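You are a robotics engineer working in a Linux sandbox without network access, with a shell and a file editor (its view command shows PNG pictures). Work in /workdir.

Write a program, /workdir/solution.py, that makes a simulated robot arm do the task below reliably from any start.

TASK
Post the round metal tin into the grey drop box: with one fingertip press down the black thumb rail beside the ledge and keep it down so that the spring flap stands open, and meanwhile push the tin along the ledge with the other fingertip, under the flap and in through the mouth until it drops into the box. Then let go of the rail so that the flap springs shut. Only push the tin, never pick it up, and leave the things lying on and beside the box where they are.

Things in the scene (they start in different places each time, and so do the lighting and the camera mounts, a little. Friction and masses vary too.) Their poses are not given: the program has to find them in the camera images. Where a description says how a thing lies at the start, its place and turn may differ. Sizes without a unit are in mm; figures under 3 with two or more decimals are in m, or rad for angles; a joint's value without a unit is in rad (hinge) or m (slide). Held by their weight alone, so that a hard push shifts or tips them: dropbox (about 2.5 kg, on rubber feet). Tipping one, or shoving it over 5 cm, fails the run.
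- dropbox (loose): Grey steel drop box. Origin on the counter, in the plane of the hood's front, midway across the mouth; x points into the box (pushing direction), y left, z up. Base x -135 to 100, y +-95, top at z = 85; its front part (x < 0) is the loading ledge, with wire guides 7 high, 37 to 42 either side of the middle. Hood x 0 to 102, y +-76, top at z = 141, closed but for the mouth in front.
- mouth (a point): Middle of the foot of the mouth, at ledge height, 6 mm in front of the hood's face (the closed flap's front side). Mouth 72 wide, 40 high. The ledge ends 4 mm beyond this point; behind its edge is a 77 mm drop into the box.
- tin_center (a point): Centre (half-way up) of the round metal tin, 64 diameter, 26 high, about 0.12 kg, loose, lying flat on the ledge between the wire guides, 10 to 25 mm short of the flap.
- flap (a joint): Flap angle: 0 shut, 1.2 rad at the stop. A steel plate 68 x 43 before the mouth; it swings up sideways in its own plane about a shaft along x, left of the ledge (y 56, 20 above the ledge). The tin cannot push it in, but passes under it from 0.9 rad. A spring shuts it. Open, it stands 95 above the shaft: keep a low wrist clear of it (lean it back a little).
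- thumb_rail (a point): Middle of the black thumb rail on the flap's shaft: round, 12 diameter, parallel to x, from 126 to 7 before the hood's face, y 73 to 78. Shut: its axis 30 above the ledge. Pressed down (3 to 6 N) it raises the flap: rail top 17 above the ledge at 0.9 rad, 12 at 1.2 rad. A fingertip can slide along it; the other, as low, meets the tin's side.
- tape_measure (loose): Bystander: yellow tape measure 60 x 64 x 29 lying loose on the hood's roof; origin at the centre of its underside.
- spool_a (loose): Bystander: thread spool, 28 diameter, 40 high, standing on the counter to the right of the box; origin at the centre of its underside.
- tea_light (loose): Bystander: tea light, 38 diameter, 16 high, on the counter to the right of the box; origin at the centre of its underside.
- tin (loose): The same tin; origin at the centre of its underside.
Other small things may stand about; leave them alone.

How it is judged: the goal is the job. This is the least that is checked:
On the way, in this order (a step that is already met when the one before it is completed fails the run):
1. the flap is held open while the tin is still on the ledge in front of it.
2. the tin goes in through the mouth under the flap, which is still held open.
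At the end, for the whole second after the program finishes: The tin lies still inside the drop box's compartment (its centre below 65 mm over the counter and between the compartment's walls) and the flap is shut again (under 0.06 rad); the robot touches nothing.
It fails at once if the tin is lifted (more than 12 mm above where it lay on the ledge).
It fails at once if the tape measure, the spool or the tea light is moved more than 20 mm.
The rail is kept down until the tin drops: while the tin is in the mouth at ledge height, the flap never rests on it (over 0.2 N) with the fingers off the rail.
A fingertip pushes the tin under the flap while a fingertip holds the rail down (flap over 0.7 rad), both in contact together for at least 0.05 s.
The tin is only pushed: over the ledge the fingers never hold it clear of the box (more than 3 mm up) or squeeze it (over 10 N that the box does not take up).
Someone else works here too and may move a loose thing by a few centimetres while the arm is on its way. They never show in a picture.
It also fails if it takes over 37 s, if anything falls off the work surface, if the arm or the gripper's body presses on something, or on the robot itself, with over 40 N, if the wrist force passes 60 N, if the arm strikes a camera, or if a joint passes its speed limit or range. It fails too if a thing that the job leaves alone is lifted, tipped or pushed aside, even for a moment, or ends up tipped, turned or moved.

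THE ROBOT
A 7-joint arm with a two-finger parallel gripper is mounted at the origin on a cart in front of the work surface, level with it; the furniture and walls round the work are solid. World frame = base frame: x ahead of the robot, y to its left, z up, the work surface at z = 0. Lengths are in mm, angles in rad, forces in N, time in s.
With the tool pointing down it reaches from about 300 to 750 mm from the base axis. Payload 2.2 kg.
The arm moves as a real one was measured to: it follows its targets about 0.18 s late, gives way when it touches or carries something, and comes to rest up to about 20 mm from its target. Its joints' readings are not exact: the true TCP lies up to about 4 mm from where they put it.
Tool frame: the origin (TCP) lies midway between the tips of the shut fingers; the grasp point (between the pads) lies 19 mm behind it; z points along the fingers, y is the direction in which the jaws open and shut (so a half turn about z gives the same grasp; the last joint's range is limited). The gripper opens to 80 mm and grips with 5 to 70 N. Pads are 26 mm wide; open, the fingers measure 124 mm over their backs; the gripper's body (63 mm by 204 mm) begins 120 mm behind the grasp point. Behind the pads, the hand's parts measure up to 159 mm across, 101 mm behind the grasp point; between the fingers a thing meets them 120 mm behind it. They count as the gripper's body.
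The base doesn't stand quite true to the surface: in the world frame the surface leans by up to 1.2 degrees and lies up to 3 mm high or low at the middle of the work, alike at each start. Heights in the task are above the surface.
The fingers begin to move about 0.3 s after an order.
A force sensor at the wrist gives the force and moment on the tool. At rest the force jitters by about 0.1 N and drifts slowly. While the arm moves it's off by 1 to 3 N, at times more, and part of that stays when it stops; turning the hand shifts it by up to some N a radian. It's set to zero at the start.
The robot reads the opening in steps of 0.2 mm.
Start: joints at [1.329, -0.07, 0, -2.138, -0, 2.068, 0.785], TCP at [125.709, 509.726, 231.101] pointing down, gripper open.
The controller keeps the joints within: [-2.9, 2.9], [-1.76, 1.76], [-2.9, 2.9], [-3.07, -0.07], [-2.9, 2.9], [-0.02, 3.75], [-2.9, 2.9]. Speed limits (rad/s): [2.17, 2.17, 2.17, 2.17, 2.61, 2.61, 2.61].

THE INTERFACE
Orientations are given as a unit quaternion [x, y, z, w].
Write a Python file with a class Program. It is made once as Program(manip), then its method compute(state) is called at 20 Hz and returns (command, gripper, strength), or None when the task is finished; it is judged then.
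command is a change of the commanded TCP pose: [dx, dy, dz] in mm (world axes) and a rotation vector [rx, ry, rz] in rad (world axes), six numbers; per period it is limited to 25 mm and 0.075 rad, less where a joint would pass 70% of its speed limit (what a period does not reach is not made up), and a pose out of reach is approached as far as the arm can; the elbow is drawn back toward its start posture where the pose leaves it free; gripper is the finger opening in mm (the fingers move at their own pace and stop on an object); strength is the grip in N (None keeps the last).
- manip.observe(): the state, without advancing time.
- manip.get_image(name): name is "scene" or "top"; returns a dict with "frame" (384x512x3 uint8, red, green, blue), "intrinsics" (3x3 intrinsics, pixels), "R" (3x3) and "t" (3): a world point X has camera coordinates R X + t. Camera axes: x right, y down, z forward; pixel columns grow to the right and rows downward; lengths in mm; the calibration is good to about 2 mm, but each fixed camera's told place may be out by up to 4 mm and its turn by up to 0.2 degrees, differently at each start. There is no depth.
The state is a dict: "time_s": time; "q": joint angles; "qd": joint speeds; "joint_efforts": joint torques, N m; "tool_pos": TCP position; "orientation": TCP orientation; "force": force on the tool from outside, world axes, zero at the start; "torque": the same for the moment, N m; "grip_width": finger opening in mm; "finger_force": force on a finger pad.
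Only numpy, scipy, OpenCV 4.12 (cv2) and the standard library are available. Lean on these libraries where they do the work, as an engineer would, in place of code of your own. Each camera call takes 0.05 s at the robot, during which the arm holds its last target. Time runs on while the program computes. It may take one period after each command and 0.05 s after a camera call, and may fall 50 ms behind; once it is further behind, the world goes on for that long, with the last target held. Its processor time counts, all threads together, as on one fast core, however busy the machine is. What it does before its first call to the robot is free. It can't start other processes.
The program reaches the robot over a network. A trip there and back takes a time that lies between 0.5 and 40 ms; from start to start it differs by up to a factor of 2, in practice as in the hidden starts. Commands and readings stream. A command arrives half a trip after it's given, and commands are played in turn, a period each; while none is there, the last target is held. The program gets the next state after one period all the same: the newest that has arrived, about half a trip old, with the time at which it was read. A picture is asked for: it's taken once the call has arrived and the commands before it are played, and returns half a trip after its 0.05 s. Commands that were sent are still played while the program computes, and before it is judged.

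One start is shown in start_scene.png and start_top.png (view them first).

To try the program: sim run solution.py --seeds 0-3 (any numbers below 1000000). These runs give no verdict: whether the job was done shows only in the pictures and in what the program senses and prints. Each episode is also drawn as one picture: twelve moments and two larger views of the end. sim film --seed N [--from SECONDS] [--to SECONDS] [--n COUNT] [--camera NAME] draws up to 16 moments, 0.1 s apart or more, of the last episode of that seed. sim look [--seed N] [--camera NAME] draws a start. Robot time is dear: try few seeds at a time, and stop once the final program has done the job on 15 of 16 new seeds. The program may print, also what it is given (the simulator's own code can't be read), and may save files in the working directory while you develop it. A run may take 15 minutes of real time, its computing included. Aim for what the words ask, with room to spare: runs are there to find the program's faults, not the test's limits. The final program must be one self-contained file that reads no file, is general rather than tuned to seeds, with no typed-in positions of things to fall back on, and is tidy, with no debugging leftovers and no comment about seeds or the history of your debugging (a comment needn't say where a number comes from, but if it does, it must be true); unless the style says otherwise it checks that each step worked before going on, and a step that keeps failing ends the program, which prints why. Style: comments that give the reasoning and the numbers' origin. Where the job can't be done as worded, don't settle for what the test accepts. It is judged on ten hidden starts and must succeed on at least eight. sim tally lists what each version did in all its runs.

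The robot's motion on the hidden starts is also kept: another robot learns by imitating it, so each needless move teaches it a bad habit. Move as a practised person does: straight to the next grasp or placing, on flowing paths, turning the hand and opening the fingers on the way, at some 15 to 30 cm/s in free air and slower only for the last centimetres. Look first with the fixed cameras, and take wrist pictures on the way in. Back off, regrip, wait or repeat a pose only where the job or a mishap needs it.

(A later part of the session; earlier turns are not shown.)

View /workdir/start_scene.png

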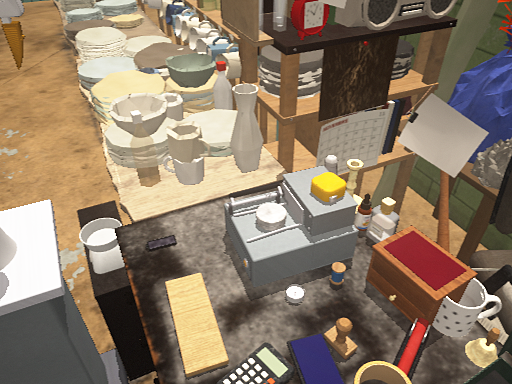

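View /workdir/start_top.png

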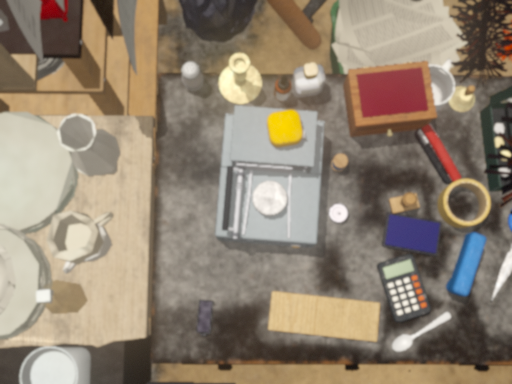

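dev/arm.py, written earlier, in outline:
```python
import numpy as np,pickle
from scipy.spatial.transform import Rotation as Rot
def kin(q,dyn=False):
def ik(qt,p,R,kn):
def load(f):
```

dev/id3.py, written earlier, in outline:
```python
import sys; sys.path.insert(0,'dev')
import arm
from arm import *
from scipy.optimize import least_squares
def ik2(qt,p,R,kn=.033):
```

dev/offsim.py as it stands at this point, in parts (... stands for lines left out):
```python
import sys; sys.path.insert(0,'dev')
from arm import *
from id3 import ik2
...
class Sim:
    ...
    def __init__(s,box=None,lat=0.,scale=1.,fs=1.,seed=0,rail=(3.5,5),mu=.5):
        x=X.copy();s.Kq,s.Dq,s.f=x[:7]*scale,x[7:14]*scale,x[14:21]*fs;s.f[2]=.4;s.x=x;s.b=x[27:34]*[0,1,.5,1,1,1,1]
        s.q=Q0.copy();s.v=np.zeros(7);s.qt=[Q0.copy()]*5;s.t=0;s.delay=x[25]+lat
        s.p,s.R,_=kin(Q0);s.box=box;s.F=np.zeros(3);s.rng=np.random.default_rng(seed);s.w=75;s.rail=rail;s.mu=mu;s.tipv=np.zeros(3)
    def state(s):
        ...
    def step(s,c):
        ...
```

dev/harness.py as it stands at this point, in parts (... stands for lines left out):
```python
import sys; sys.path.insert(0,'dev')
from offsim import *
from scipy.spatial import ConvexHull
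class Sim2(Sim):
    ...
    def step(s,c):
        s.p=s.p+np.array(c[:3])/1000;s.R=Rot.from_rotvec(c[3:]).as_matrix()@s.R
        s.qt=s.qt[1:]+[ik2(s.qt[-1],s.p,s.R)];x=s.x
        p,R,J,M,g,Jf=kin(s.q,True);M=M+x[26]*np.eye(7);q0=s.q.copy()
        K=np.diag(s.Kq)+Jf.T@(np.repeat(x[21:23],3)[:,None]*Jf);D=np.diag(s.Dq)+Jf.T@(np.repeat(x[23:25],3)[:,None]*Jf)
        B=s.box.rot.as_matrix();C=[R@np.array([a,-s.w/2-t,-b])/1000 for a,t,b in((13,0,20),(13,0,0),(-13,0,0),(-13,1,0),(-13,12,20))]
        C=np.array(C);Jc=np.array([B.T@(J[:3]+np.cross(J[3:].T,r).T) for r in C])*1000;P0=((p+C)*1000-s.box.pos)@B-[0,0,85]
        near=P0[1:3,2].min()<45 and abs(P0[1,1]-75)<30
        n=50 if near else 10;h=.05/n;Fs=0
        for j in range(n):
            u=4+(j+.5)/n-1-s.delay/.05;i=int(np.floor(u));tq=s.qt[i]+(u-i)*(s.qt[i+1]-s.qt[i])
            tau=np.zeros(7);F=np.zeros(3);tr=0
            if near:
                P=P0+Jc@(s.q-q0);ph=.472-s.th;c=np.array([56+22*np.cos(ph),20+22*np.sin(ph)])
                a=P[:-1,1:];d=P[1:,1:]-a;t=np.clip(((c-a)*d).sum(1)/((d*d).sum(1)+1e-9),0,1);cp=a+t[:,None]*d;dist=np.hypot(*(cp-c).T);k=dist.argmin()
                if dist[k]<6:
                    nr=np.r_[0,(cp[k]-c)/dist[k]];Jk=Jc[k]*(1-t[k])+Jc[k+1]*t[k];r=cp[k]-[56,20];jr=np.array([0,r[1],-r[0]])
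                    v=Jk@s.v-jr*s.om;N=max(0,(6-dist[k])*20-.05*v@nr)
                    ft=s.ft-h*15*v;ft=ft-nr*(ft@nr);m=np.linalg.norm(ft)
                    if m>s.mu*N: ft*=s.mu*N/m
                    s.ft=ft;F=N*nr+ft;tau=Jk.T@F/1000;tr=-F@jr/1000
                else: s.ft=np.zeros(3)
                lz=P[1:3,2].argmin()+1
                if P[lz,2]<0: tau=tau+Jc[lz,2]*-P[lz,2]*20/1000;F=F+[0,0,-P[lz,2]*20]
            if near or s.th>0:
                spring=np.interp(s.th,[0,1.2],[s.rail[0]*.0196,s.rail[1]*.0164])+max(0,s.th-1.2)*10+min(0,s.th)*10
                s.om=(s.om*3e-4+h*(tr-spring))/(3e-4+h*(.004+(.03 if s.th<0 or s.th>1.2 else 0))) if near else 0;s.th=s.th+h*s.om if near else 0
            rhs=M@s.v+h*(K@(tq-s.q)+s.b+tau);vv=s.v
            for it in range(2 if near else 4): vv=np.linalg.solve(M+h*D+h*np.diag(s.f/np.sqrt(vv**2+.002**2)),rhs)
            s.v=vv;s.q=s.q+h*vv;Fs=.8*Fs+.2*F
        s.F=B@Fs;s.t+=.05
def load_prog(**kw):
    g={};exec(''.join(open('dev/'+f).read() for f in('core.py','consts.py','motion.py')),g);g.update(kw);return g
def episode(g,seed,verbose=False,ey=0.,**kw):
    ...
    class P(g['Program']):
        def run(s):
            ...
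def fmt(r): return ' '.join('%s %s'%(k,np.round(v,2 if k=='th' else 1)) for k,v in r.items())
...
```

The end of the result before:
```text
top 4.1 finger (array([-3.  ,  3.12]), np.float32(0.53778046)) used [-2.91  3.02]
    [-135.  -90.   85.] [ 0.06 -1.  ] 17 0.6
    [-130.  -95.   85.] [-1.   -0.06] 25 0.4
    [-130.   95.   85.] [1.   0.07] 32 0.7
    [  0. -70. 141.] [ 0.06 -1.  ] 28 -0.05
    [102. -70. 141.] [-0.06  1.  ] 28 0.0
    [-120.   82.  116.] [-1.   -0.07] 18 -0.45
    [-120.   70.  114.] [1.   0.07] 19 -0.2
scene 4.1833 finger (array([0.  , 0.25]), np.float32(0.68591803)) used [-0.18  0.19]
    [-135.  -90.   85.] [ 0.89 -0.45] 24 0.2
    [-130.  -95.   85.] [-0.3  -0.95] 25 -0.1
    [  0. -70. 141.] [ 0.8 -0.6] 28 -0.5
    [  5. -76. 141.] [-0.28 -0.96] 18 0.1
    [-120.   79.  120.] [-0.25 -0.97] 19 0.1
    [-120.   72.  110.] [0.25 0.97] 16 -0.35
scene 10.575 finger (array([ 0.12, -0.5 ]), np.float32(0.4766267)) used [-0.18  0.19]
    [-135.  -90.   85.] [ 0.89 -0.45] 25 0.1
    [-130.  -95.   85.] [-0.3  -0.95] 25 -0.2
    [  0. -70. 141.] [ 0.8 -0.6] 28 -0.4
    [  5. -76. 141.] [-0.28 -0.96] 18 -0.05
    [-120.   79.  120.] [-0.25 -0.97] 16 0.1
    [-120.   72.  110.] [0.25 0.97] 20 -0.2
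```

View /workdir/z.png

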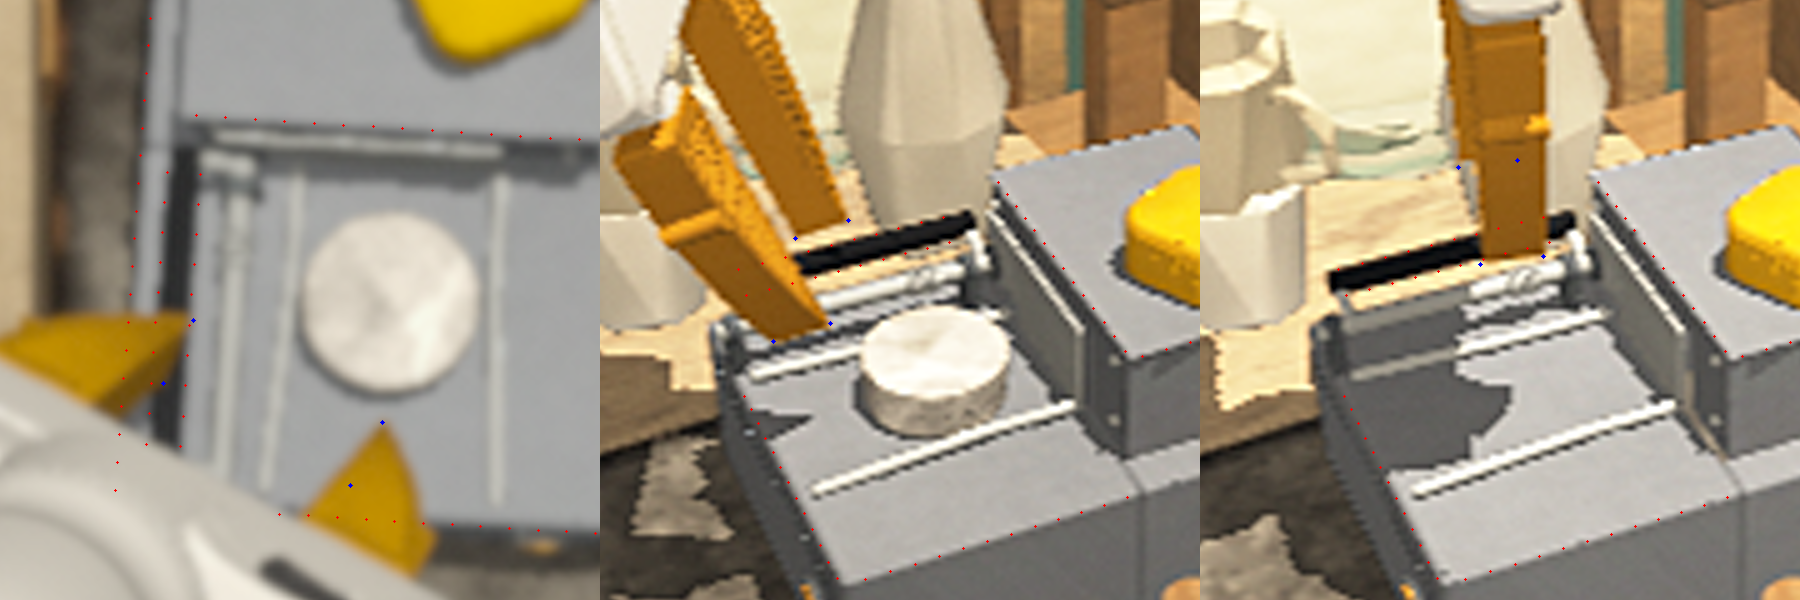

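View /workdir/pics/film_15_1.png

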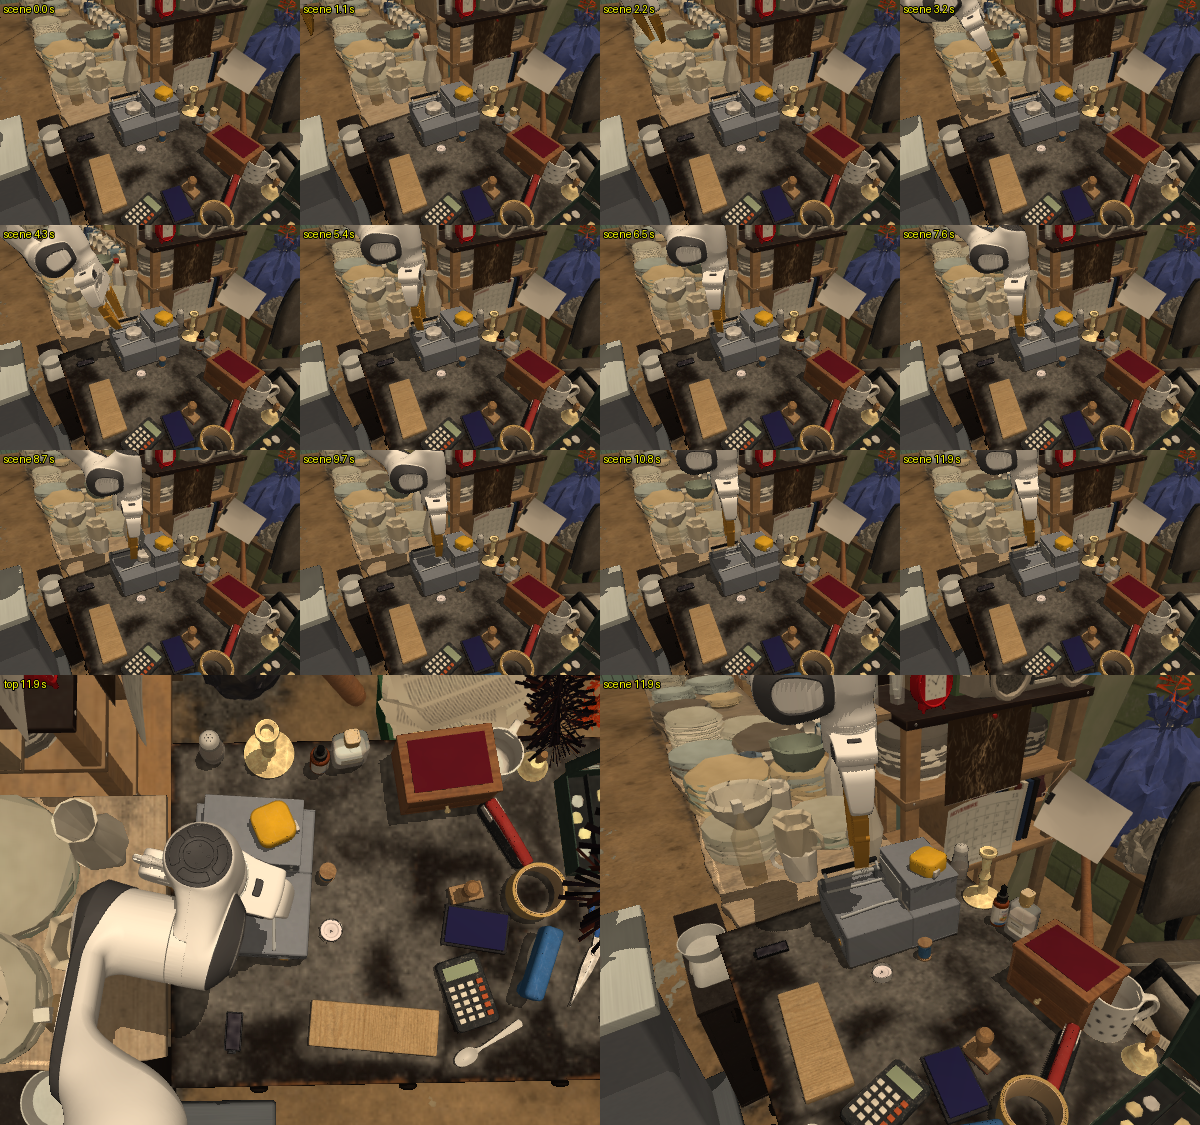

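```bash
cd /workdir; cat > dev/jd.py <<'E'
import sys,glob; sys.path.insert(0,'dev')
from arm import *
from id3 import ik2
np.set_printoptions(precision=0,suppress=True,linewidth=220,floatmode='fixed')
d=pickle.load(open(sorted(glob.glob('data/run_*'))[-1],'rb'));L=d['log']
qt=Q0.copy();p0,R0,_=kin(Q0);dp=p0-L[0][0]['tool_pos']/1000;dR=Rot.from_matrix(R0)*Rot.from_quat(L[0][0]['orientation']).inv();o=[]
print(dp*1000,dR.as_rotvec()*1000)
for l in L:
    c=l[3];qt=ik2(qt,c[:3]/1000+dp,(Rot.from_quat(c[3:])*dR).as_matrix());o.append(qt)
for i in range(78,len(L),2):
    st=L[i][0];p,R,J,M,g,Jf=kin(st['q'],True)
    print('%.2f'%st['time_s'],L[i][1][:5],'q',st['q']*1000,'qd',st['qd']*1000,'err',(o[i-3]-st['q'])*1000,'tau',(st['joint_efforts']-g)*100,'tq',st['torque']*100)
E
python3 dev/jd.py
```

```text
[0. 0. 2.] [ 4. -1.  0.]
4.33 line_ q [   70.   -72.  -293. -2563.  -450.  2836.  1477.] qd [-3. -1. 10.  1. -1.  0.  4.] err [-0.  2. -1.  8.  6. 13. 12.] tau [-34. -75.  91. 133. -25.  98.  42.] tq [49. 66. -1.]
4.43 line_ q [   68.   -72.  -291. -2563.  -450.  2836.  1477.] qd [-41.  -1.  45.   8.   1.   1.  -1.] err [ -4.   3.   6.  13.  29.   2. -15.] tau [-34. -76. 108. 158.  55.  65.   7.] tq [49. 69. -2.]
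4.53 line_ q [   64.   -72.  -285. -2560.  -443.  2835.  1474.] qd [ -44.   19.   76.   70.  171.  -71. -110.] err [ -0.  12.  11.  39.  61. -47. -53.] tau [ -9. -36. 131. 224. 100. -68. -50.] tq [51. 67. -1.]
4.63 line_ q [   60.   -68.  -276. -2548.  -415.  2818.  1455.] qd [ -27.   54.  104.  161.  392. -241. -276.] err [  1.  19.  10.  48.  80. -56. -69.] tau [-26. -16. 101. 179. 105. -59. -52.] tq [48. 65. -2.]
4.73 line_ q [   58.   -61.  -266. -2528.  -365.  2787.  1418.] qd [ -10.   97.   89.  237.  604. -375. -473.] err [  1.  29.   7.  60.  97. -70. -86.] tau [-58.  -4.  68. 177. 107. -66. -49.] tq [47. 62. -1.]
4.83 line_ q [   57.   -48.  -258. -2500.  -298.  2743.  1364.] qd [ -25.  146.   75.  324.  704. -507. -595.] err [ -2.  39.   6.  73. 102. -83. -93.] tau [-71.  -2.  64. 177.  98. -65. -47.] tq [45. 56. -1.]
4.93 line_ q [   53.   -31.  -250. -2464.  -229.  2688.  1303.] qd [ -60.  195.   72.  393.  665. -580. -598.] err [ -6.  47.   6.  82.  96. -90. -90.] tau [-66.  -2.  74. 153.  90. -64. -43.] tq [41. 51. -1.]
5.03 line_ q [   45.   -10.  -243. -2422.  -167.  2629.  1246.] qd [ -96.  232.   78.  434.  571. -607. -532.] err [ -9.  52.   6.  87.  87. -94. -83.] tau [-50.   2.  87. 136.  88. -67. -42.] tq [35. 42. -1.]
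5.13 line_ q [   34.    14.  -235. -2378.  -115.  2567.  1197.] qd [-122.  262.   83.  461.  484. -617. -458.] err [-12.  57.   6.  92.  79. -96. -75.] tau [-39.  -0.  94. 128.  87. -70. -42.] tq [30. 35. -0.]
5.23 line_ q [   21.    42.  -226. -2331.   -70.  2505.  1155.] qd [-138.  285.   86.  473.  405. -617. -389.] err [-14.  60.   6.  94.  72. -97. -69.] tau [-36.  -8.  94. 120.  87. -73. -41.] tq [26. 27. -0.]
5.33 line_ q [    7.    71.  -218. -2284.   -34.  2446.  1119.] qd [-145.  286.   83.  449.  319. -553. -317.] err [-16.  54.   5.  87.  63. -91. -62.] tau [-34. -39.  91.  96.  85. -69. -41.] tq [22. 19. -1.]
5.43 line_ q [   -8.    98.  -210. -2243.    -7.  2397.  1092.] qd [-143.  244.   77.  357.  224. -410. -238.] err [-15.  39.   4.  68.  53. -77. -53.] tau [-13. -85. 105.  77.  83. -71. -41.] tq [17. 12. -1.]
5.53 line_ q [  -21.   118.  -202. -2214.    11.  2365.  1072.] qd [-125.  166.   74.  224.  134. -235. -151.] err [-11.  21.   4.  46.  43. -59. -43.] tau [  17. -126.  128.   76.   85.  -73.  -41.] tq [13.  7. -0.]
5.63 line_ q [  -32.   130.  -195. -2199.    21.  2349.  1061.] qd [-95.  75.  72.  92.  63. -93. -68.] err [ -8.   7.   4.  29.  37. -46. -36.] tau [  25. -131.  138.   99.   87.  -73.  -41.] tq [11.  6. -2.]
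5.73 line_ q [  -41.   135.  -188. -2194.    25.  2343.  1057.] qd [-70.  14.  74.  19.  27. -31. -13.] err [ -7.   1.   4.  23.  34. -42. -32.] tau [  14. -107.  126.  123.   88.  -75.  -42.] tq [10.  6. -1.]
5.83 line_ q [  -47.   135.  -180. -2193.    27.  2341.  1057.] qd [-56.  -3.  72.   4.  12. -19.  -0.] err [ -6.  -1.   4.  21.  33. -41. -30.] tau [  -8. -108.  110.  129.   90.  -75.  -40.] tq [12.  7. -2.]
5.93 press q [  -52.   135.  -173. -2193.    28.  2339.  1057.] qd [-51.   0.  65.   3.   7. -13.  -0.] err [ -7.  -3.   3.  20.  32. -40. -29.] tau [ -22. -123.   97.  130.   90.  -77.  -36.] tq [13.  6. -2.]
6.03 press q [  -57.   135.  -167. -2193.    28.  2338.  1057.] qd [-53.  -1.  62.   2.  -0. -11.  -1.] err [ -7.  -4.   3.  19.  30. -40. -27.] tau [ -26. -139.   94.  131.   91.  -76.  -30.] tq [11.  5. -1.]
6.13 press q [  -63.   135.  -161. -2193.    28.  2338.  1057.] qd [-55.   1.  61.   1.   4.  -0.   0.] err [ -7.  -4.   3.   4.  31.  -6. -26.] tau [-22. -88.  98.  49.  91.  18. -30.] tq [11.  6. -1.]
6.23 press q [  -68.   135.  -155. -2193.    28.  2338.  1057.] qd [-57.   2.  54.   3.   2.  -1.  -1.] err [ -7.  -4.   3.  -8.  31.  13. -26.] tau [-21. -28. 100. -43.  91.  60. -28.] tq [11.  5. -0.]
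6.33 press q [  -74.   136.  -150. -2194.    28.  2338.  1057.] qd [-54.  25.  51. -32.  -0.   5.   2.] err [ -7.   3.   3. -18.  30.  24. -24.] tau [ -19.   92.  101. -159.   83.   62.  -26.] tq [12.  0. -1.]
6.43 press q [  -79.   140.  -145. -2199.    30.  2345.  1057.] qd [-48.  43.  63. -54.  40. 113.   1.] err [ -6.   5.   3. -23.  27.  28. -23.] tau [ -40.  137.   75. -224.   53.   21.  -26.] tq [ 65. -34.  -0.]
6.53 press q [  -83.   144.  -138. -2204.    33.  2355.  1057.] qd [-32.  31.  61. -51.  13.  99.  -1.] err [ -8.   3.   1. -23.  24.  26. -21.] tau [-112.  133.    3. -222.   55.   21.  -15.] tq [ 61. -40.  -2.]
6.63 press q [  -86.   147.  -133. -2209.    33.  2365.  1057.] qd [-40.  33.  45. -37.  -1.  83.  -1.] err [-10.   4.  -1. -20.  20.  24. -20.] tau [-156.  133.  -35. -215.   44.   22.  -11.] tq [ 77. -43.  -1.]
6.73 press q [  -91.   150.  -129. -2212.    33.  2372.  1057.] qd [-49.  30.  34. -28.  -1.  54.   1.] err [-11.   5.  -2. -19.  17.  24. -18.] tau [-157.  132.  -38. -206.   31.   31.  -11.] tq [ 82. -33.   0.]
6.83 press q [  -96.   153.  -126. -2214.    33.  2377.  1057.] qd [-54.  34.  30. -22.  -0.  46.   1.] err [-11.   6.  -1. -17.  15.  25. -17.] tau [-135.  130.  -18. -193.   21.   41.  -11.] tq [ 80. -27.   1.]
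6.93 press q [ -101.   156.  -123. -2216.    33.  2381.  1057.] qd [-52.  37.  31. -17.  -3.  48.  -1.] err [-11.   7.  -1. -16.  13.  25. -15.] tau [-119.  126.   -6. -187.   12.   44.  -11.] tq [ 79. -22.   1.]
7.03 press q [ -106.   160.  -119. -2218.    33.  2386.  1057.] qd [-46.  43.  34. -10.   3.  49.   1.] err [-10.   7.  -0. -15.  11.  26. -13.] tau [-111.  120.    3. -179.    3.   48.   -8.] tq [ 78. -18.   1.]
7.13 press q [ -111.   164.  -116. -2219.    33.  2391.  1057.] qd [-41.  45.  37.  -8.   1.  52.  -0.] err [ -9.   8.   1. -14.  10.  26. -11.] tau [-107.  117.    6. -177.   -2.   51.   -5.] tq [ 78. -16.   0.]
7.23 push q [ -114.   169.  -112. -2219.    33.  2396.  1057.] qd [-36.  43.  33.  -4.  -1.  52.  -1.] err [ -9.   8.   1. -14.   8.  27.  -9.] tau [ -87.  123.   31. -177.   -9.   51.   -4.] tq [54. -6.  1.]
7.33 push q [ -118.   173.  -109. -2220.    33.  2401.  1057.] qd [-38.  42.  29.  -1.  -0.  49.  -2.] err [-8. 12.  3. -8.  7. 28. -6.] tau [ -46.  130.   72. -136.  -17.   66.   -2.] tq [46. 12.  2.]
7.43 push q [ -122.   177.  -106. -2220.    33.  2405.  1057.] qd [-35.  35.  33.  11.   1.  14.   2.] err [-6. 28.  5. 25.  7. 12. -2.] tau [ 14. 100. 132. 102. -18.  84.  -1.] tq [21. 46.  4.]
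7.53 push q [ -125.   181.  -102. -2215.    33.  2406.  1057.] qd [-26.  49.  43.  79.   2.   3.   1.] err [-5. 38.  7. 45.  6. -7. -1.] tau [ 34. 148. 154. 125. -23.  25.   2.] tq [23. 84.  8.]
7.63 push q [ -127.   188.   -97. -2203.    33.  2405.  1057.] qd [-20. 101.  52. 142.   0.  -1.   1.] err [ -5.  47.   8.  59.   4. -22.  -5.] tau [ 36. 171. 155. 110. -34. -27.  -9.] tq [17. 77.  8.]
7.73 push q [ -129.   200.   -92. -2187.    33.  2405.  1057.] qd [-17. 132.  57. 181.  -4.  -1.  -1.] err [ -7.  46.   9.  61.   3. -26. -15.] tau [ 29. 123. 151. 109. -48. -35. -32.] tq [19. 67.  8.]
7.83 push q [ -131.   214.   -86. -2168.    32.  2403.  1055.] qd [-19. 138.  62. 187. -12. -36. -67.] err [ -8.  44.   9.  59.   2. -31. -28.] tau [  7. 107. 128.  87. -53. -45. -45.] tq [23. 69.  5.]
7.93 push q [ -133.   227.   -79. -2150.    31.  2399.  1044.] qd [ -28.  134.   62.  177.   -9.  -59. -144.] err [-11.  41.   8.  57.   0. -33. -36.] tau [-37.  94.  84.  89. -55. -47. -43.] tq [35. 66.  5.]
8.03 push q [ -136.   240.   -73. -2133.    30.  2393.  1027.] qd [ -36.  130.   62.  167.  -11.  -40. -188.] err [-14.  38.   6.  56.  -3. -35. -42.] tau [-108.   53.    8.  111.  -68.  -49.  -40.] tq [57. 40.  4.]
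8.13 push q [ -140.   253.   -67. -2116.    30.  2388.  1005.] qd [ -44.  123.   56.  162.   -8.  -63. -227.] err [-16.  35.   4.  55.  -6. -38. -45.] tau [-159.   22.  -44.  125.  -78.  -45.  -40.] tq [83. 40.  9.]
8.23 push q [ -145.   264.   -62. -2101.    29.  2380.   982.] qd [ -54.  109.   43.  149.  -15.  -92. -247.] err [-19.  33.   2.  55. -10. -38. -46.] tau [-205.   -5.  -96.  155.  -87.  -26.  -36.] tq [108.  52.  12.]
8.33 push q [ -151.   275.   -58. -2087.    27.  2371.   956.] qd [ -62.   90.   48.  134.    4. -102. -259.] err [-20.  32.   1.  56. -12. -35. -44.] tau [-228.  -27. -128.  201. -104.   -0.  -31.] tq [160.  67.  18.]
8.43 push q [ -157.   283.   -53. -2073.    27.  2361.   932.] qd [ -49.   81.   41.  135.  -15.  -85. -219.] err [-20.  35.  -1.  61. -16. -29. -39.] tau [-288.  -22. -197.  247. -114.   28.  -25.] tq [175.  86.  20.]
8.53 push q [ -161.   291.   -49. -2060.    25.  2353.   912.] qd [ -39.   88.   37.  140.  -17.  -62. -184.] err [-21.  38.  -4.  66. -20. -24. -34.] tau [-353.  -46. -265.  295. -128.   53.  -20.] tq [211. 102.  25.]
8.63 push q [ -165.   300.   -46. -2045.    24.  2348.   896.] qd [ -28.   97.   32.  153.  -15.  -53. -140.] err [-22.  40.  -6.  70. -23. -21. -28.] tau [-416.  -64. -329.  323. -139.   70.  -17.] tq [243. 114.  28.]
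8.73 push q [ -167.   310.   -43. -2029.    22.  2343.   884.] qd [-22. 100.  27. 161. -12. -40. -93.] err [-23.  42.  -8.  73. -25. -17. -22.] tau [-473.  -72. -394.  343. -155.   85.  -13.] tq [274. 124.  32.]
8.83 push q [ -170.   320.   -41. -2013.    21.  2339.   877.] qd [-19.  94.  16. 166. -11. -28. -48.] err [-24.  42. -10.  73. -27. -15. -17.] tau [-515.  -48. -434.  324. -161.   85.  -11.] tq [292. 126.  33.]
8.93 push q [ -172.   329.   -41. -1995.    17.  2339.   875.] qd [ -54.   89.    3.  209. -120.  -15.    0.] err [-24.  42. -10.  69. -26. -16. -14.] tau [-462.   61. -387.  177. -105.   30.   -8.] tq [141.  49.  11.]
9.03 push q [ -180.   337.   -40. -1975.     8.  2332.   872.] qd [ -70.   58.   19.  141.  -10. -159.  -75.] err [-16.  39.  -9.  58. -18. -13.  -8.] tau [-271.   57. -253.  205. -119.   98.    1.] tq [307. 129.  44.]
9.13 push q [ -182.   339.   -38. -1972.     8.  2328.   870.] qd [ -1.  -2.   7. -26.  -2.  12.   4.] err [-12. -21.  -4. -36. -16.   8. -14.] tau [-248.  -25. -187. -235. -120.   -4.  -28.] tq [145. -32.   9.]
9.23 push q [ -183.   339.   -38. -1973.     7.  2328.   870.] qd [-9. -0.  2. -2.  1.  0. -1.] err [-15. -20.  -7. -35. -20.   9. -14.] tau [-312.    6. -250. -270. -140.   -7.  -29.] tq [172. -82.   5.]
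9.33 let_g q [ -183.   339.   -37. -1973.     7.  2328.   870.] qd [-1.  1.  9. -1. -0.  1. -0.] err [-12. -20.  -1. -37. -16.   8. -10.] tau [-206.   35. -133. -306. -118.  -23.  -22.] tq [118. -85.  -1.]
9.43 let_g q [ -183.   339.   -37. -1973.     7.  2328.   870.] qd [ 0. -0.  1. -0. -1. -2.  1.] err [-13. -21.   0. -38. -16.   8.  -8.] tau [-177.   31.  -91. -310. -113.  -25.  -23.] tq [108. -80.  -2.]
9.53 let_g q [ -183.   337.   -35. -1974.     7.  2328.   870.] qd [  1. -45.  36. -15.  -4.   0.  -2.] err [ -8. -36.   8. -36.  -5.  -4.  -6.] tau [ -19. -160.   63. -172.  -57.  -26.  -16.] tq [31. 18.  5.]
9.63 let_g q [ -183.   330.   -33. -1977.     6.  2328.   870.] qd [ -1. -80.   1. -44.  -0.  -1.  -0.] err [ -9. -38.   7. -32.  -5. -27.  -5.] tau [   0. -122.   96. -176.  -57. -111.  -19.] tq [22.  4.  1.]
9.73 let_g q [ -183.   321.   -33. -1981.     6.  2326.   870.] qd [  -1. -100.   -0.  -40.  -10.  -32.    0.] err [ -9. -49.   7. -38.  -8. -35.  -5.] tau [ -10. -192.   87. -180.  -63. -130.  -19.] tq [ 15. -27.  -3.]
9.83 let_g q [ -184.   309.   -33. -1986.     2.  2319.   870.] qd [ -24. -157.   -5.  -54.  -98.  -76.  -12.] err [ -9. -64.   7. -45.  -7. -43.  -4.] tau [  30. -295.  114. -146.  -27. -130.  -13.] tq [-87. -24. -10.]
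9.93 let_g q [ -187.   290.   -33. -1993.    -5.  2305.   870.] qd [ -31. -226.   -2.  -82.  -58. -184.    1.] err [ -6. -77.   6. -49.  -5. -50.  -3.] tau [ 100. -383.  164.  -73.  -29. -109.  -17.] tq [-39. -11.  -3.]
10.03 let_g q [ -189.   264.   -33. -2002.    -8.  2281.   870.] qd [   1. -287.    4. -100.  -15. -258.   -2.] err [ -5. -82.   6. -47.  -7. -50.  -3.] tau [  61. -405.  131.    1.  -54.  -69.  -19.] tq [ 9.  9. -1.]
10.13 let_g q [ -189.   234.   -32. -2011.   -10.  2256.   870.] qd [  -1. -305.    5.  -83.  -24. -237.    0.] err [ -6. -74.   5. -40.  -8. -46.  -3.] tau [  28. -296.   97.  -25.  -52.  -72.  -15.] tq [14.  9.  0.]
10.23 let_g q [ -189.   205.   -32. -2018.   -12.  2235.   870.] qd [   1. -263.    1.  -60.  -19. -192.    0.] err [ -6. -58.   5. -31.  -7. -38.  -3.] tau [  20. -152.   96.  -84.  -53.  -80.  -16.] tq [13.  9. -1.]
10.33 let_g q [ -189.   182.   -32. -2024.   -13.  2219.   870.] qd [   0. -182.    1.  -45.  -13. -113.   -1.] err [ -7. -40.   6. -24.  -7. -30.  -3.] tau [  12.  -58.   96. -123.  -54.  -81.  -15.] tq [12.  8. -1.]
10.43 let_g q [ -189.   169.   -32. -2028.   -14.  2212.   870.] qd [ -1. -81.  -0. -32.  -7. -35.  -1.] err [ -8. -26.   7. -19.  -6. -24.  -3.] tau [   8.  -62.   97. -120.  -52.  -83.  -15.] tq [13.  9. -1.]
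```

```bash
cd /workdir; cat > dev/id4.py <<'E'
import sys,glob; sys.path.insert(0,'dev')
from arm import *
from id3 import ik2
from scipy.optimize import least_squares
np.set_printoptions(precision=2,suppress=True,linewidth=200)
Ls=[(load('data/ex1.pkl'),None),(load('data/probe1.pkl')[:355],None)]
for f in sorted(glob.glob('data/run_*'))[-6:]:
    L=pickle.load(open(f,'rb'))['log'];Ls.append(([(l[0],l[3]) for l in L],[(l[0]['force']-l[5])*(l[1] in('press','push','let_go')) for l in L]))
H=12;S=[]
for L,FF in Ls:
    qt=Q0.copy();p0,R0,_=kin(Q0);dp=p0-L[0][0]['tool_pos']/1000;o=[]
    dR=Rot.from_quat(L[0][0]['orientation']).inv()*Rot.from_matrix(R0)
    for st,c in L:
        qt=ik2(qt,c[:3]/1000+dp,(Rot.from_quat(c[3:])*dR).as_matrix());o.append(qt)
    qt=np.array(o);q=np.array([l[0]['q'] for l in L]);qd=np.array([l[0]['qd'] for l in L]);t=np.array([l[0]['time_s'] for l in L]);F=np.array([l[0]['force'] for l in L])
    K=[kin(x,True) for x in q]
    te=np.array([k[2].T@np.r_[f,np.cross(-k[1][:,1]*.0375,f)] for k,f in zip(K,FF)]) if FF else np.zeros((len(L),7))
    for i in range(3,len(L)-H-1,3 if FF else 6):
        if t[i+H]-t[i-3]>(H+3)*.05+.02 or (np.abs(F[i:i+H+1]).max()>3.8 and not FF): continue
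        if FF and np.abs(np.array(FF[i:i+H+1])).max()>6: continue
        S.append((q[i:i+H+1],qd[i],qt[i-3:i+H+1],[k[3] for k in K[i:i+H]],[k[5] for k in K[i:i+H]],(te[i:i+H]+te[i+1:i+H+1])/2,[k[2] for k in K[i:i+H]],1. if FF else .5))
q,qd,qt,M,J,te,Jt,wt=[np.array(x) for x in zip(*S)];print(len(S))
def simu(x):
    Kq,Dq,f=x[:7],x[7:14],x[14:21];kx,kr,dx,dr,delay,armat=x[21:27];b=x[27:34]
    a=q[:,0].copy();v=qd.copy();out=[];n=4;h=.05/n
    for k in range(H):
        Jk=J[:,k];JT=Jk.transpose(0,2,1)
        K=np.diag(Kq)+JT@(np.array([kx]*3+[kr]*3)[:,None]*Jk);D=np.diag(Dq)+JT@(np.array([dx]*3+[dr]*3)[:,None]*Jk)
        Mk=M[:,k]+armat*np.eye(7)
        for j in range(n):
            s=3+k+(j+.5)/n-1-delay/.05;i=int(np.floor(s));tq=qt[:,i]+(s-i)*(qt[:,i+1]-qt[:,i])
            rhs=(Mk@v[...,None])[...,0]+h*((K@(tq-a)[...,None])[...,0]+b+te[:,k])
            vv=v
            for it in range(3):
                A=Mk+h*D+h*np.eye(7)*(f/np.sqrt(vv**2+.002**2))[:,None]
                vv=np.linalg.solve(A,rhs[...,None])[...,0]
            v=vv;a=a+h*v
        out.append(a)
    return np.array(out).transpose(1,0,2)-q[:,1:]
def res(x):
    e=simu(x);c=(Jt[:,:,:3]@e[...,None])[...,0]
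    return (np.concatenate([e*[.2,1,.2,1,1,1,.5],c*2],-1)*wt[:,None,None]).ravel()*1000
x0=np.array([40,30,50,25,35,25,10,4,6,5,5,3,2,1,.6,1,.6,1,.6,.5,.4,400,15,37,2,.06,.1]+[0]*7,float)
sc=np.maximum(abs(x0),.3);sc[25]=.02
xo=np.load('data/arm.npy');xs=xo.copy();xs[16]=.3
r=least_squares(lambda x:np.r_[res(x),(x-x0)/sc*5],xs,x_scale=sc,loss='soft_l1',f_scale=2,max_nfev=25,bounds=([0]*25+[-.04,0]+[-5]*7,[np.inf]*25+[.099,2]+[5]*7))
x=r.x;print(x[:7],x[7:14],x[14:21],x[21:27],x[27:],sep='\n')
for z in(xo,x):
    e=simu(z);print(np.sqrt((e**2)[wt==1].mean((0,1)))*1000,np.sqrt(((Jt[:,:,:3]@e[...,None])**2)[wt==1].mean((0,1))).ravel()*1000)
np.save('data/arm2.npy',x)
E
time OMP_NUM_THREADS=1 python3 dev/id4.py
```

```text
91
[45.7  29.08 88.73 22.15 38.15 25.33  8.09]
[6.   6.64 5.39 4.36 3.45 2.18 0.61]
[0.6  0.88 0.84 0.84 0.84 0.79 0.46]
[377.98  16.38  35.79   2.18   0.1    0.03]
[-0.42  1.47  0.57 -0.55 -0.27 -0.04 -0.11]
[2.96 3.33 4.24 1.7  2.01 2.47 1.21] [1.14 1.66 1.79]
[2.1  1.75 2.24 1.17 0.75 1.04 0.89] [0.35 0.37 0.58]

real	0m10.925s
user	0m10.707s
sys	0m0.117s
```

```bash
cd /workdir; sed -i 's/qt\[i-3:i+H+1\]/qt[i-4:i+H+1]/; s/range(3,len(L)-H-1/range(4,len(L)-H-1/; s/s=3+k+/s=4+k+/; s/\[.099,2\]/[.149,2]/' dev/id4.py; OMP_NUM_THREADS=1 python3 dev/id4.py
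python3 - <<'E'
s=open('dev/offsim.py').read()
s=s.replace("data/arm.npy","data/arm2.npy").replace(";s.f[2]=.4","").replace("*[0,1,.5,1,1,1,1]","").replace("[Q0.copy()]*5","[Q0.copy()]*6").replace("u=4+","u=5+")
open('dev/offsim.py','w').write(s)
s=open('dev/harness.py').read().replace("u=4+","u=5+").replace("(6-dist[k])*20-.05*v@nr","(6-dist[k])*6-.05*v@nr").replace("max(0,s.th-1.2)*10","max(0,s.th-1.2)*1.5")
s=s[:s.index('def load_prog')]+'''def load_prog(sub=(),**kw):
    src=open('solution.py').read()
    for a,b in sub:
        assert a in src,a
        src=src.replace(a,b)
    g={};exec(src,g);g.update(kw);return g
def episode(g,seed,verbose=False,ey=0.,**kw):
    rng=np.random.default_rng(seed);Pose=g['Pose']
    box=Pose(np.array([rng.uniform(600,650),rng.uniform(-320,-160),-5]),Rot.from_euler('z',rng.uniform(-.5,-.05)))
    if seed==0: box=Pose(np.array([629,-167,-2.]),Rot.from_euler('z',-.08));kw=dict(lat=0,scale=1,fs=1,rail=(3,3.2),mu=.6)
    sim=Sim2(box,seed=seed,**dict(dict(lat=rng.uniform(-.01,.01),scale=rng.uniform(.9,1.1),fs=rng.uniform(.85,1.15),rail=np.array([.85,1])*rng.uniform(3,6),mu=rng.uniform(.35,.8)),**kw))
    x0=rng.uniform(-104,-89);fails=[]
    class P(g['Program']):
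        def find_box(s): s.box=Pose(box.pos+rng.normal(0,2.5,3),box.rot);s.start_x=x0
        def measure_at_hand(s):
            for i in range(5): sim.step(np.zeros(6))
            s.servo.catch_up();s.state=sim.state();s.hand=g['hand_pose'](s.state)
            s.box=Pose(box.pos+box.rot.apply([0,ey,0]),box.rot)
        def check_posted(s): pass
        def confirm_drop(s): return True
    g['print']=lambda *a: fails.append(a[0]) if 'fail' in a[0] else None
    p=P(None);L=[]
    while True:
        st=sim.state();c=p.compute(st)
        if c is None or fails: break
        tag=p.steps.gi_yieldfrom.gi_code.co_name
        tip=p.tip(g['RAIL_TIP'])-[0,0,85];e=box.rot.inv().apply(p.servo.error(p.hand).reshape(2,3));px=p.tip(g['PUSH_TIP'])[0]
        L.append((tag,sim.t,*tip,px,sim.th,*box.rot.inv().apply(sim.F),-e[0,1]))
        if verbose and (tag!='swing_in' or len(L)%8==0) and len(L)%2==0: print('%.2f %8s'%(sim.t,tag),tip,'e',-e[0],np.degrees(-e[1]),'F',box.rot.inv().apply(sim.F),'th %.2f px %.1f'%(sim.th,px),'c',box.rot.inv().apply(p.servo.target.pos-p.servo.goal.pos))
        sim.step(c[0])
    if fails:
        if verbose: print(fails)
        return None
    T=np.array([l[0] for l in L]);A=np.array([l[1:] for l in L]);pu=A[(T=='push')];pr=A[T=='press'];cr=pu[pu[:,4]>-72]
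    return dict(tline=(T=='line_up').sum()*.05,tpress=len(pr)*.05,T=A[-1,0],xpr=np.abs(pr[:,4]-x0).max(),epr=(pr[:,9].min(),pr[:,9].max()),epu=(pu[:,9].min(),pu[:,9].max()),ecr=(cr[:,9].min(),cr[:,9].max()),th=cr[:,5].min(),Fz=(cr[:,8].min(),pu[:,8].max()),Fx=pu[:,6].min(),xe=(pu[-4,4],A[:,4].max()))
'''+s[s.index('def fmt'):]
open('dev/harness.py','w').write(s)
E
OMP_NUM_THREADS=1 python3 dev/harness.py
```

```text
96
[47.47 29.29 90.36 22.38 38.25 25.58  7.71]
[6.13 6.71 5.78 4.41 3.46 2.2  0.56]
[0.63 0.88 0.82 0.84 0.85 0.8  0.45]
[376.77  16.58  35.7    2.22   0.1    0.03]
[-0.44  1.48  0.56 -0.55 -0.26 -0.04 -0.1 ]
[3.   3.28 4.21 1.69 1.97 2.49 1.2 ] [1.12 1.63 1.77]
[2.12 1.72 2.26 1.17 0.77 1.05 0.83] [0.36 0.38 0.58]
0.35 swing_in [-588.8  641.6  146.0] e [-1.2  0.3 -2.4] [-0.2  0.1  0.2] F [0.0 0.0 0.0] th 0.00 px -512.7 c [ 1.1 -5.1  0.2]
0.75 swing_in [-549.8  629.3  150.0] e [-7.8  6.2 -7.1] [-0.6  0.1  1.1] F [0.0 0.0 0.0] th 0.00 px -474.0 c [-1.6 -4.2  0.0]
1.15 swing_in [-455.2  582.6  165.8] e [-6.2  6.7 -4.3] [-0.5  0.3  1.5] F [0.0 0.0 0.0] th 0.00 px -383.2 c [-2.6 -3.1  0.0]
1.55 swing_in [-363.4  520.4  171.5] e [-5.7  7.3 -3.0] [-0.5  0.3  1.5] F [0.0 0.0 0.0] th 0.00 px -300.2 c [-3.2 -1.9  0.2]
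1.95 swing_in [-280.0  445.4  166.1] e [-4.8  7.7 -1.8] [-0.5  0.4  1.5] F [0.0 0.0 0.0] th 0.00 px -229.6 c [-3.5 -0.6  0.5]
2.35 swing_in [-208.5  359.6  150.8] e [-4.7  7.8 -0.3] [-0.4  0.4  1.5] F [0.0 0.0 0.0] th 0.00 px -174.2 c [-3.2  0.7  0.8]
2.75 swing_in [-152.1  265.7  129.5] e [-6.8  8.1  3.9] [-0.1  0.2  1.6] F [0.0 0.0 0.0] th 0.00 px -136.1 c [ 2.2  2.0 -3.4]
3.15 swing_in [-103.6  166.6   93.4] e [-2.6  9.4  0.1] [-0.4  0.6  1.5] F [0.0 0.0 0.0] th 0.00 px -107.0 c [ 3.1  0.9 -3.9]
3.55 swing_in [-82.4  86.1  62.3] e [-4.3  3.1 -5.5] [-0.2  0.6  1.0] F [0.0 0.0 0.0] th 0.00 px -100.1 c [ 2.9 -1.1 -3.2]
3.75   settle [-80.1  71.1  56.0] e [-4.7 -1.4 -8.1] [-0.2  0.5  0.5] F [0.0 0.0 0.0] th 0.00 px -100.2 c [ 2.7 -1.2 -3.1]
4.10  line_up [-81.5  68.8  56.4] e [-3.4 -0.8 -7.5] [-0.3  0.3  0.4] F [0.0 0.0 0.0] th 0.00 px -102.0 c [ 2.9 -1.0 -2.2]
4.20  line_up [-81.3  68.8  56.6] e [-3.2 -0.8 -7.2] [-0.3  0.3  0.4] F [0.0 0.0 0.0] th 0.00 px -101.7 c [ 4.0 -1.6 -0.6]
4.30  line_up [-80.7  68.6  57.1] e [-2.7 -1.0 -6.6] [-0.3  0.2  0.3] F [0.0 0.0 0.0] th 0.00 px -101.3 c [ 5.5 -0.2 -0.3]
4.40  line_up [-79.2  69.3  57.9] e [-1.3 -0.2 -5.4] [-0.3 -0.1  0.1] F [0.0 0.0 0.0] th 0.00 px -100.0 c [ 6.7 -0.1 -0.1]
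4.50  line_up [-77.5  70.6  58.4] e [ 0.1  1.0 -3.8] [-0.3 -0.3 -0.1] F [0.0 0.0 0.0] th 0.00 px -98.5 c [ 7.4 -0.1  0.2]
4.60  line_up [-76.5  71.4  57.9] e [ 0.9  1.7 -2.2] [-0.5 -0.5 -0.2] F [0.0 0.0 0.0] th 0.00 px -97.6 c [ 7.6 -0.2  0.7]
4.70  line_up [-76.0  71.3  56.5] e [ 1.1  1.4 -0.9] [-0.7 -0.8 -0.3] F [0.0 0.0 0.0] th 0.00 px -97.0 c [ 7.8 -0.3  1.0]
4.80  line_up [-75.5  70.7  54.6] e [1.3 0.6 0.2] [-0.8 -0.9 -0.3] F [0.0 0.0 0.0] th 0.00 px -96.4 c [ 8.0 -0.2  1.2]
4.90  line_up [-75.2  70.1  52.6] e [ 1.4 -0.3  1.1] [-0.9 -1.0 -0.2] F [0.0 0.0 0.0] th 0.00 px -95.9 c [ 7.7 -0.3  1.4]
5.00  line_up [-75.0  69.7  50.1] e [ 1.3 -0.9  1.5] [-1.0 -1.0 -0.2] F [0.0 0.0 0.0] th 0.00 px -95.5 c [ 6.5 -0.8  2.0]
5.10  line_up [-74.8  69.5  47.4] e [ 1.3 -1.3  1.6] [-1.0 -1.0 -0.1] F [0.0 0.0 0.0] th 0.00 px -95.2 c [ 4.7 -1.1  2.7]
5.20  line_up [-74.6  68.9  44.9] e [ 1.3 -2.2  1.4] [-0.9 -0.9 -0.0] F [0.0 0.0 0.0] th 0.00 px -94.8 c [ 2.9 -0.6  3.5]
5.30  line_up [-74.2  67.8  42.5] e [ 1.6 -3.4  0.6] [-0.8 -0.7  0.1] F [0.0 0.0 0.0] th -0.01 px -94.3 c [1.9 0.2 3.9]
5.40  line_up [-74.1  66.9  40.6] e [ 1.7 -4.4 -0.5] [-0.5 -0.5  0.1] F [0.0 0.0 0.0] th -0.01 px -94.1 c [1.5 1.2 4.1]
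5.50  line_up [-74.1  67.0  39.6] e [ 1.6 -4.3 -1.3] [-0.3 -0.2  0.1] F [0.0 0.0 0.0] th -0.01 px -94.2 c [1.2 2.1 4.4]
5.60  line_up [-74.6  68.0  39.4] e [ 1.2 -3.3 -1.5] [-0.1 -0.1  0.1] F [0.0 0.0 0.0] th -0.01 px -94.6 c [1.0 2.9 4.7]
5.70  line_up [-74.7  69.3  39.6] e [ 1.0 -2.0 -1.4] [ 0.0 -0.0  0.2] F [0.0 0.0 0.0] th -0.01 px -94.7 c [0.7 3.4 5.0]
5.80    press [-74.7  70.4  39.6] e [ 1.1 -1.0 -1.5] [0.1 0.0 0.3] F [0.0 0.0 0.0] th -0.01 px -94.6 c [3.8 2.9 3.7]
5.90    press [-74.7  71.3  39.7] e [ 1.2 -0.1 -1.1] [0.2 0.0 0.3] F [0.0 0.0 0.0] th -0.01 px -94.5 c [4.0 2.5 2.9]
6.00    press [-74.7  71.8  39.6] e [1.2 0.4 0.2] [0.2 0.0 0.3] F [0.0 0.0 0.0] th -0.01 px -94.4 c [-0.3  2.3 -3.3]
6.10    press [-74.7  71.9  39.1] e [1.1 0.5 2.1] [0.3 0.1 0.3] F [0.0 0.0 0.0] th -0.01 px -94.5 c [-3.6  2.5 -7.4]
6.20    press [-76.1  71.9  36.2] e [-0.2  0.5  1.6] [0.3 0.3 0.3] F [0.0 0.0 0.0] th -0.01 px -95.9 c [-3.9  2.5 -7.5]
6.30    press [-76.2  73.6  32.9] e [-0.3  2.2  0.7] [0.4 0.2 0.3] F [0.5 0.6 3.5] th 0.12 px -96.0 c [-3.8  1.1 -7.4]
6.40    press [-76.2  74.8  30.5] e [-0.3  3.4  0.7] [0.4 0.1 0.4] F [0.6 2.3 4.0] th 0.23 px -95.8 c [-3.6 -1.8 -7.3]
6.50    press [-76.3  75.6  28.4] e [-0.3  4.1  1.0] [0.5 0.0 0.5] F [0.6 2.1 3.6] th 0.33 px -95.8 c [-4.0 -3.1 -8.2]
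6.60    press [-76.6  75.0  26.1] e [-0.7  3.6  1.0] [ 0.4 -0.0  0.4] F [0.4 2.0 3.4] th 0.44 px -96.2 c [-3.7 -2.8 -7.6]
6.70    press [-77.1  73.2  23.0] e [-1.3  1.9  0.4] [0.4 0.0 0.3] F [0.4 1.8 3.1] th 0.58 px -97.0 c [-3.3 -3.4 -7.1]
6.80    press [-77.5  71.9  19.9] e [-1.8  0.6 -0.3] [0.4 0.1 0.1] F [0.5 1.6 2.9] th 0.73 px -97.6 c [-3.0 -3.5 -6.9]
6.90    press [-77.6  71.3  16.9] e [-1.9  0.0 -0.9] [0.4 0.1 0.1] F [0.3 1.5 2.7] th 0.87 px -97.7 c [-2.7 -3.1 -6.7]
7.00     push [-77.6  70.8  14.3] e [-1.9 -0.5 -1.1] [0.4 0.1 0.0] F [-0.0  0.7  2.9] th 1.01 px -97.8 c [-0.3 -2.7 -6.0]
7.10     push [-77.6  70.1  12.1] e [-1.9 -1.2 -0.9] [ 0.4  0.1 -0.1] F [-0.3 -0.2  3.3] th 1.12 px -97.8 c [ 6.9 -1.1 -3.7]
7.20     push [-77.5  69.3  10.4] e [-2.3 -1.9 -0.3] [ 0.4  0.1 -0.1] F [-1.9 -0.4  4.7] th 1.21 px -97.8 c [ 8.0  0.9 -3.3]
7.30     push [-76.9  69.4  10.2] e [-3.3 -1.8  0.8] [ 0.4  0.1 -0.2] F [-2.9 -0.8  5.0] th 1.22 px -97.2 c [ 7.6  2.4 -4.5]
7.40     push [-73.7  70.8  10.9] e [-3.0 -0.5  1.6] [ 0.5 -0.1 -0.2] F [-2.1 -0.9  3.8] th 1.19 px -93.7 c [ 8.9  2.7 -2.1]
7.50     push [-68.4  72.8  10.5] e [-1.7  1.5  1.1] [ 0.4 -0.2 -0.3] F [-2.7 -0.9  4.7] th 1.21 px -88.1 c [ 9.4  2.9 -3.0]
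7.60     push [-62.1  74.6  10.5] e [0.4 3.3 1.2] [ 0.3 -0.5 -0.8] F [-2.3 -0.5  3.9] th 1.21 px -81.3 c [ 9.2  2.1 -2.3]
7.70     push [-56.5  76.0  10.5] e [2.1 4.7 1.2] [ 0.2 -0.6 -1.2] F [-2.5 -0.5  4.3] th 1.21 px -74.9 c [ 9.4  0.2 -2.0]
7.80     push [-52.7  76.4  10.2] e [2.3 5.0 1.0] [ 0.2 -0.6 -1.4] F [-2.7 -0.1  4.6] th 1.21 px -69.8 c [ 7.9 -1.5 -3.4]
7.90     push [-49.3  76.0  10.5] e [2.3 4.6 1.3] [ 0.1 -0.6 -1.4] F [-2.3  0.3  3.8] th 1.21 px -64.8 c [ 7.4 -2.3 -2.4]
8.00     push [-46.8  75.3  10.2] e [1.6 3.7 1.0] [ 0.1 -0.5 -1.3] F [-2.9  0.6  4.8] th 1.22 px -60.5 c [ 6.1 -4.6 -3.4]
8.10     push [-44.8  74.6  10.2] e [0.4 2.9 1.1] [ 0.1 -0.3 -1.1] F [-2.6  0.8  4.4] th 1.22 px -56.6 c [ 5.9 -4.9 -4.1]
8.20     push [-42.4  73.5  10.3] e [-0.4  1.8  1.2] [ 0.1 -0.2 -1.0] F [-2.6  0.9  4.5] th 1.22 px -52.3 c [ 5.2 -5.7 -4.5]
8.30     push [-40.0  72.6  10.0] e [-1.4  0.7  0.9] [ 0.1 -0.1 -0.8] F [-3.1  1.0  5.5] th 1.23 px -48.3 c [ 5.4 -6.6 -5.7]
8.40     push [-37.5  71.9  10.0] e [-2.2 -0.1  1.0] [ 0.0  0.0 -0.7] F [-3.1  0.9  5.4] th 1.23 px -44.4 c [ 5.7 -6.4 -6.1]
8.50     push [-34.7  71.3   9.8] e [-2.6 -0.8  0.8] [-0.0  0.0 -0.5] F [-3.6  0.7  6.0] th 1.23 px -40.6 c [ 5.2 -6.4 -7.9]
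8.60     push [-32.3  70.8   9.6] e [-3.1 -1.4  0.6] [-0.0  0.1 -0.3] F [-4.0  0.6  6.8] th 1.24 px -37.5 c [ 5.7 -5.3 -9.1]
8.70     push [-30.3  70.5   9.3] e [-3.9 -1.7  0.4] [-0.1  0.3 -0.2] F [-4.5  0.4  7.5] th 1.25 px -35.0 c [  6.3  -4.9 -10.7]
8.80     push [-28.2  70.3   9.2] e [-4.4 -2.0  0.3] [-0.1  0.3 -0.1] F [-5.0  0.1  8.3] th 1.25 px -32.7 c [  8.3  -3.8 -10.4]
8.90     push [-26.0  70.1   9.0] e [-4.6 -2.2  0.1] [-0.1  0.4 -0.0] F [-5.3 -0.0  8.9] th 1.26 px -30.5 c [-11.4  -2.5 -12.2]
9.00     push [-24.0  70.2   8.9] e [-2.9 -2.1  0.0] [-0.1  0.3  0.0] F [-4.7 -1.0  9.4] th 1.25 px -28.3 c [-10.8   0.3 -12.0]
9.10     push [-24.2  70.2   9.0] e [-1.1 -2.2  0.1] [-0.1  0.3  0.1] F [ 0.5 -0.3  8.7] th 1.26 px -28.6 c [-10.3   0.4 -11.7]
9.20     push [-24.2  70.4   9.3] e [ 0.4 -1.9  0.3] [-0.1  0.1  0.1] F [ 0.5 -1.5  8.3] th 1.24 px -28.5 c [-10.3   2.6 -11.6]
9.30   let_go [-24.2  70.4   9.4] e [ 0.4 -1.9  0.5] [-0.1  0.1  0.2] F [ 0.5 -1.5  8.2] th 1.24 px -28.4 c [-2.7 -0.4  7.7]
9.40   let_go [-24.1  70.5   9.8] e [ 0.6 -1.8  0.8] [-0.1  0.0  0.2] F [-1.7 -0.9  6.3] th 1.23 px -28.2 c [-6.6  0.0  8.4]
9.50   let_go [-24.0  71.3  12.2] e [ 0.9 -1.0  2.8] [-0.1 -0.2  0.3] F [-1.3  0.6  2.5] th 1.13 px -28.0 c [-10.0   0.3   8.9]
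9.60   let_go [-24.0  72.3  15.1] e [ 1.8 -0.0  3.4] [-0.1 -0.4  0.4] F [0.1 0.4 2.2] th 0.97 px -28.0 c [-10.7   0.0   8.8]
9.70   let_go [-24.1  72.9  19.5] e [3.9 0.6 2.2] [-0.1 -0.6  0.5] F [1.1 0.1 1.9] th 0.76 px -28.0 c [-11.1  -0.4   8.6]
9.80   let_go [-25.2  72.4  26.5] e [6.3 0.1 0.0] [-0.1 -0.7  0.5] F [ 0.9 -1.0  1.6] th 0.43 px -29.1 c [-11.0  -0.8   8.5]
9.90   let_go [-29.0  71.0  36.1] e [ 7.1 -1.3 -2.2] [-0.2 -0.6  0.5] F [ 0.4 -0.6  0.9] th -0.01 px -32.8 c [-10.4  -1.2   8.5]
10.00   let_go [-35.4  71.1  47.1] e [ 5.6 -1.3 -3.6] [-0.2 -0.3  0.5] F [0.0 0.0 0.0] th -0.01 px -39.2 c [-9.7 -1.6  8.5]
10.10   let_go [-40.8  71.5  58.6] e [ 4.3 -0.9 -2.8] [-0.3 -0.1  0.5] F [0.0 0.0 0.0] th -0.01 px -44.5 c [-9.1 -1.8  8.6]
10.20   let_go [-44.7  71.7  69.0] e [ 3.3 -0.7  0.2] [-0.3 -0.2  0.6] F [0.0 0.0 0.0] th -0.01 px -48.4 c [-8.9 -1.9  8.6]
10.30   let_go [-46.9  71.7  76.0] e [ 2.6 -0.7  3.4] [-0.4 -0.2  0.6] F [0.0 0.0 0.0] th -0.01 px -50.5 c [-8.9 -1.9  8.5]
tline 1.7 tpress 1.2 T 10.4 xpr 1.9 epr [-1.4  4.1] epu [-2.2  5.0] ecr [-2.2  5.0] th 1.21 Fz [3.8 9.4] Fx -5.3 xe [-28.6 -27.9]
```

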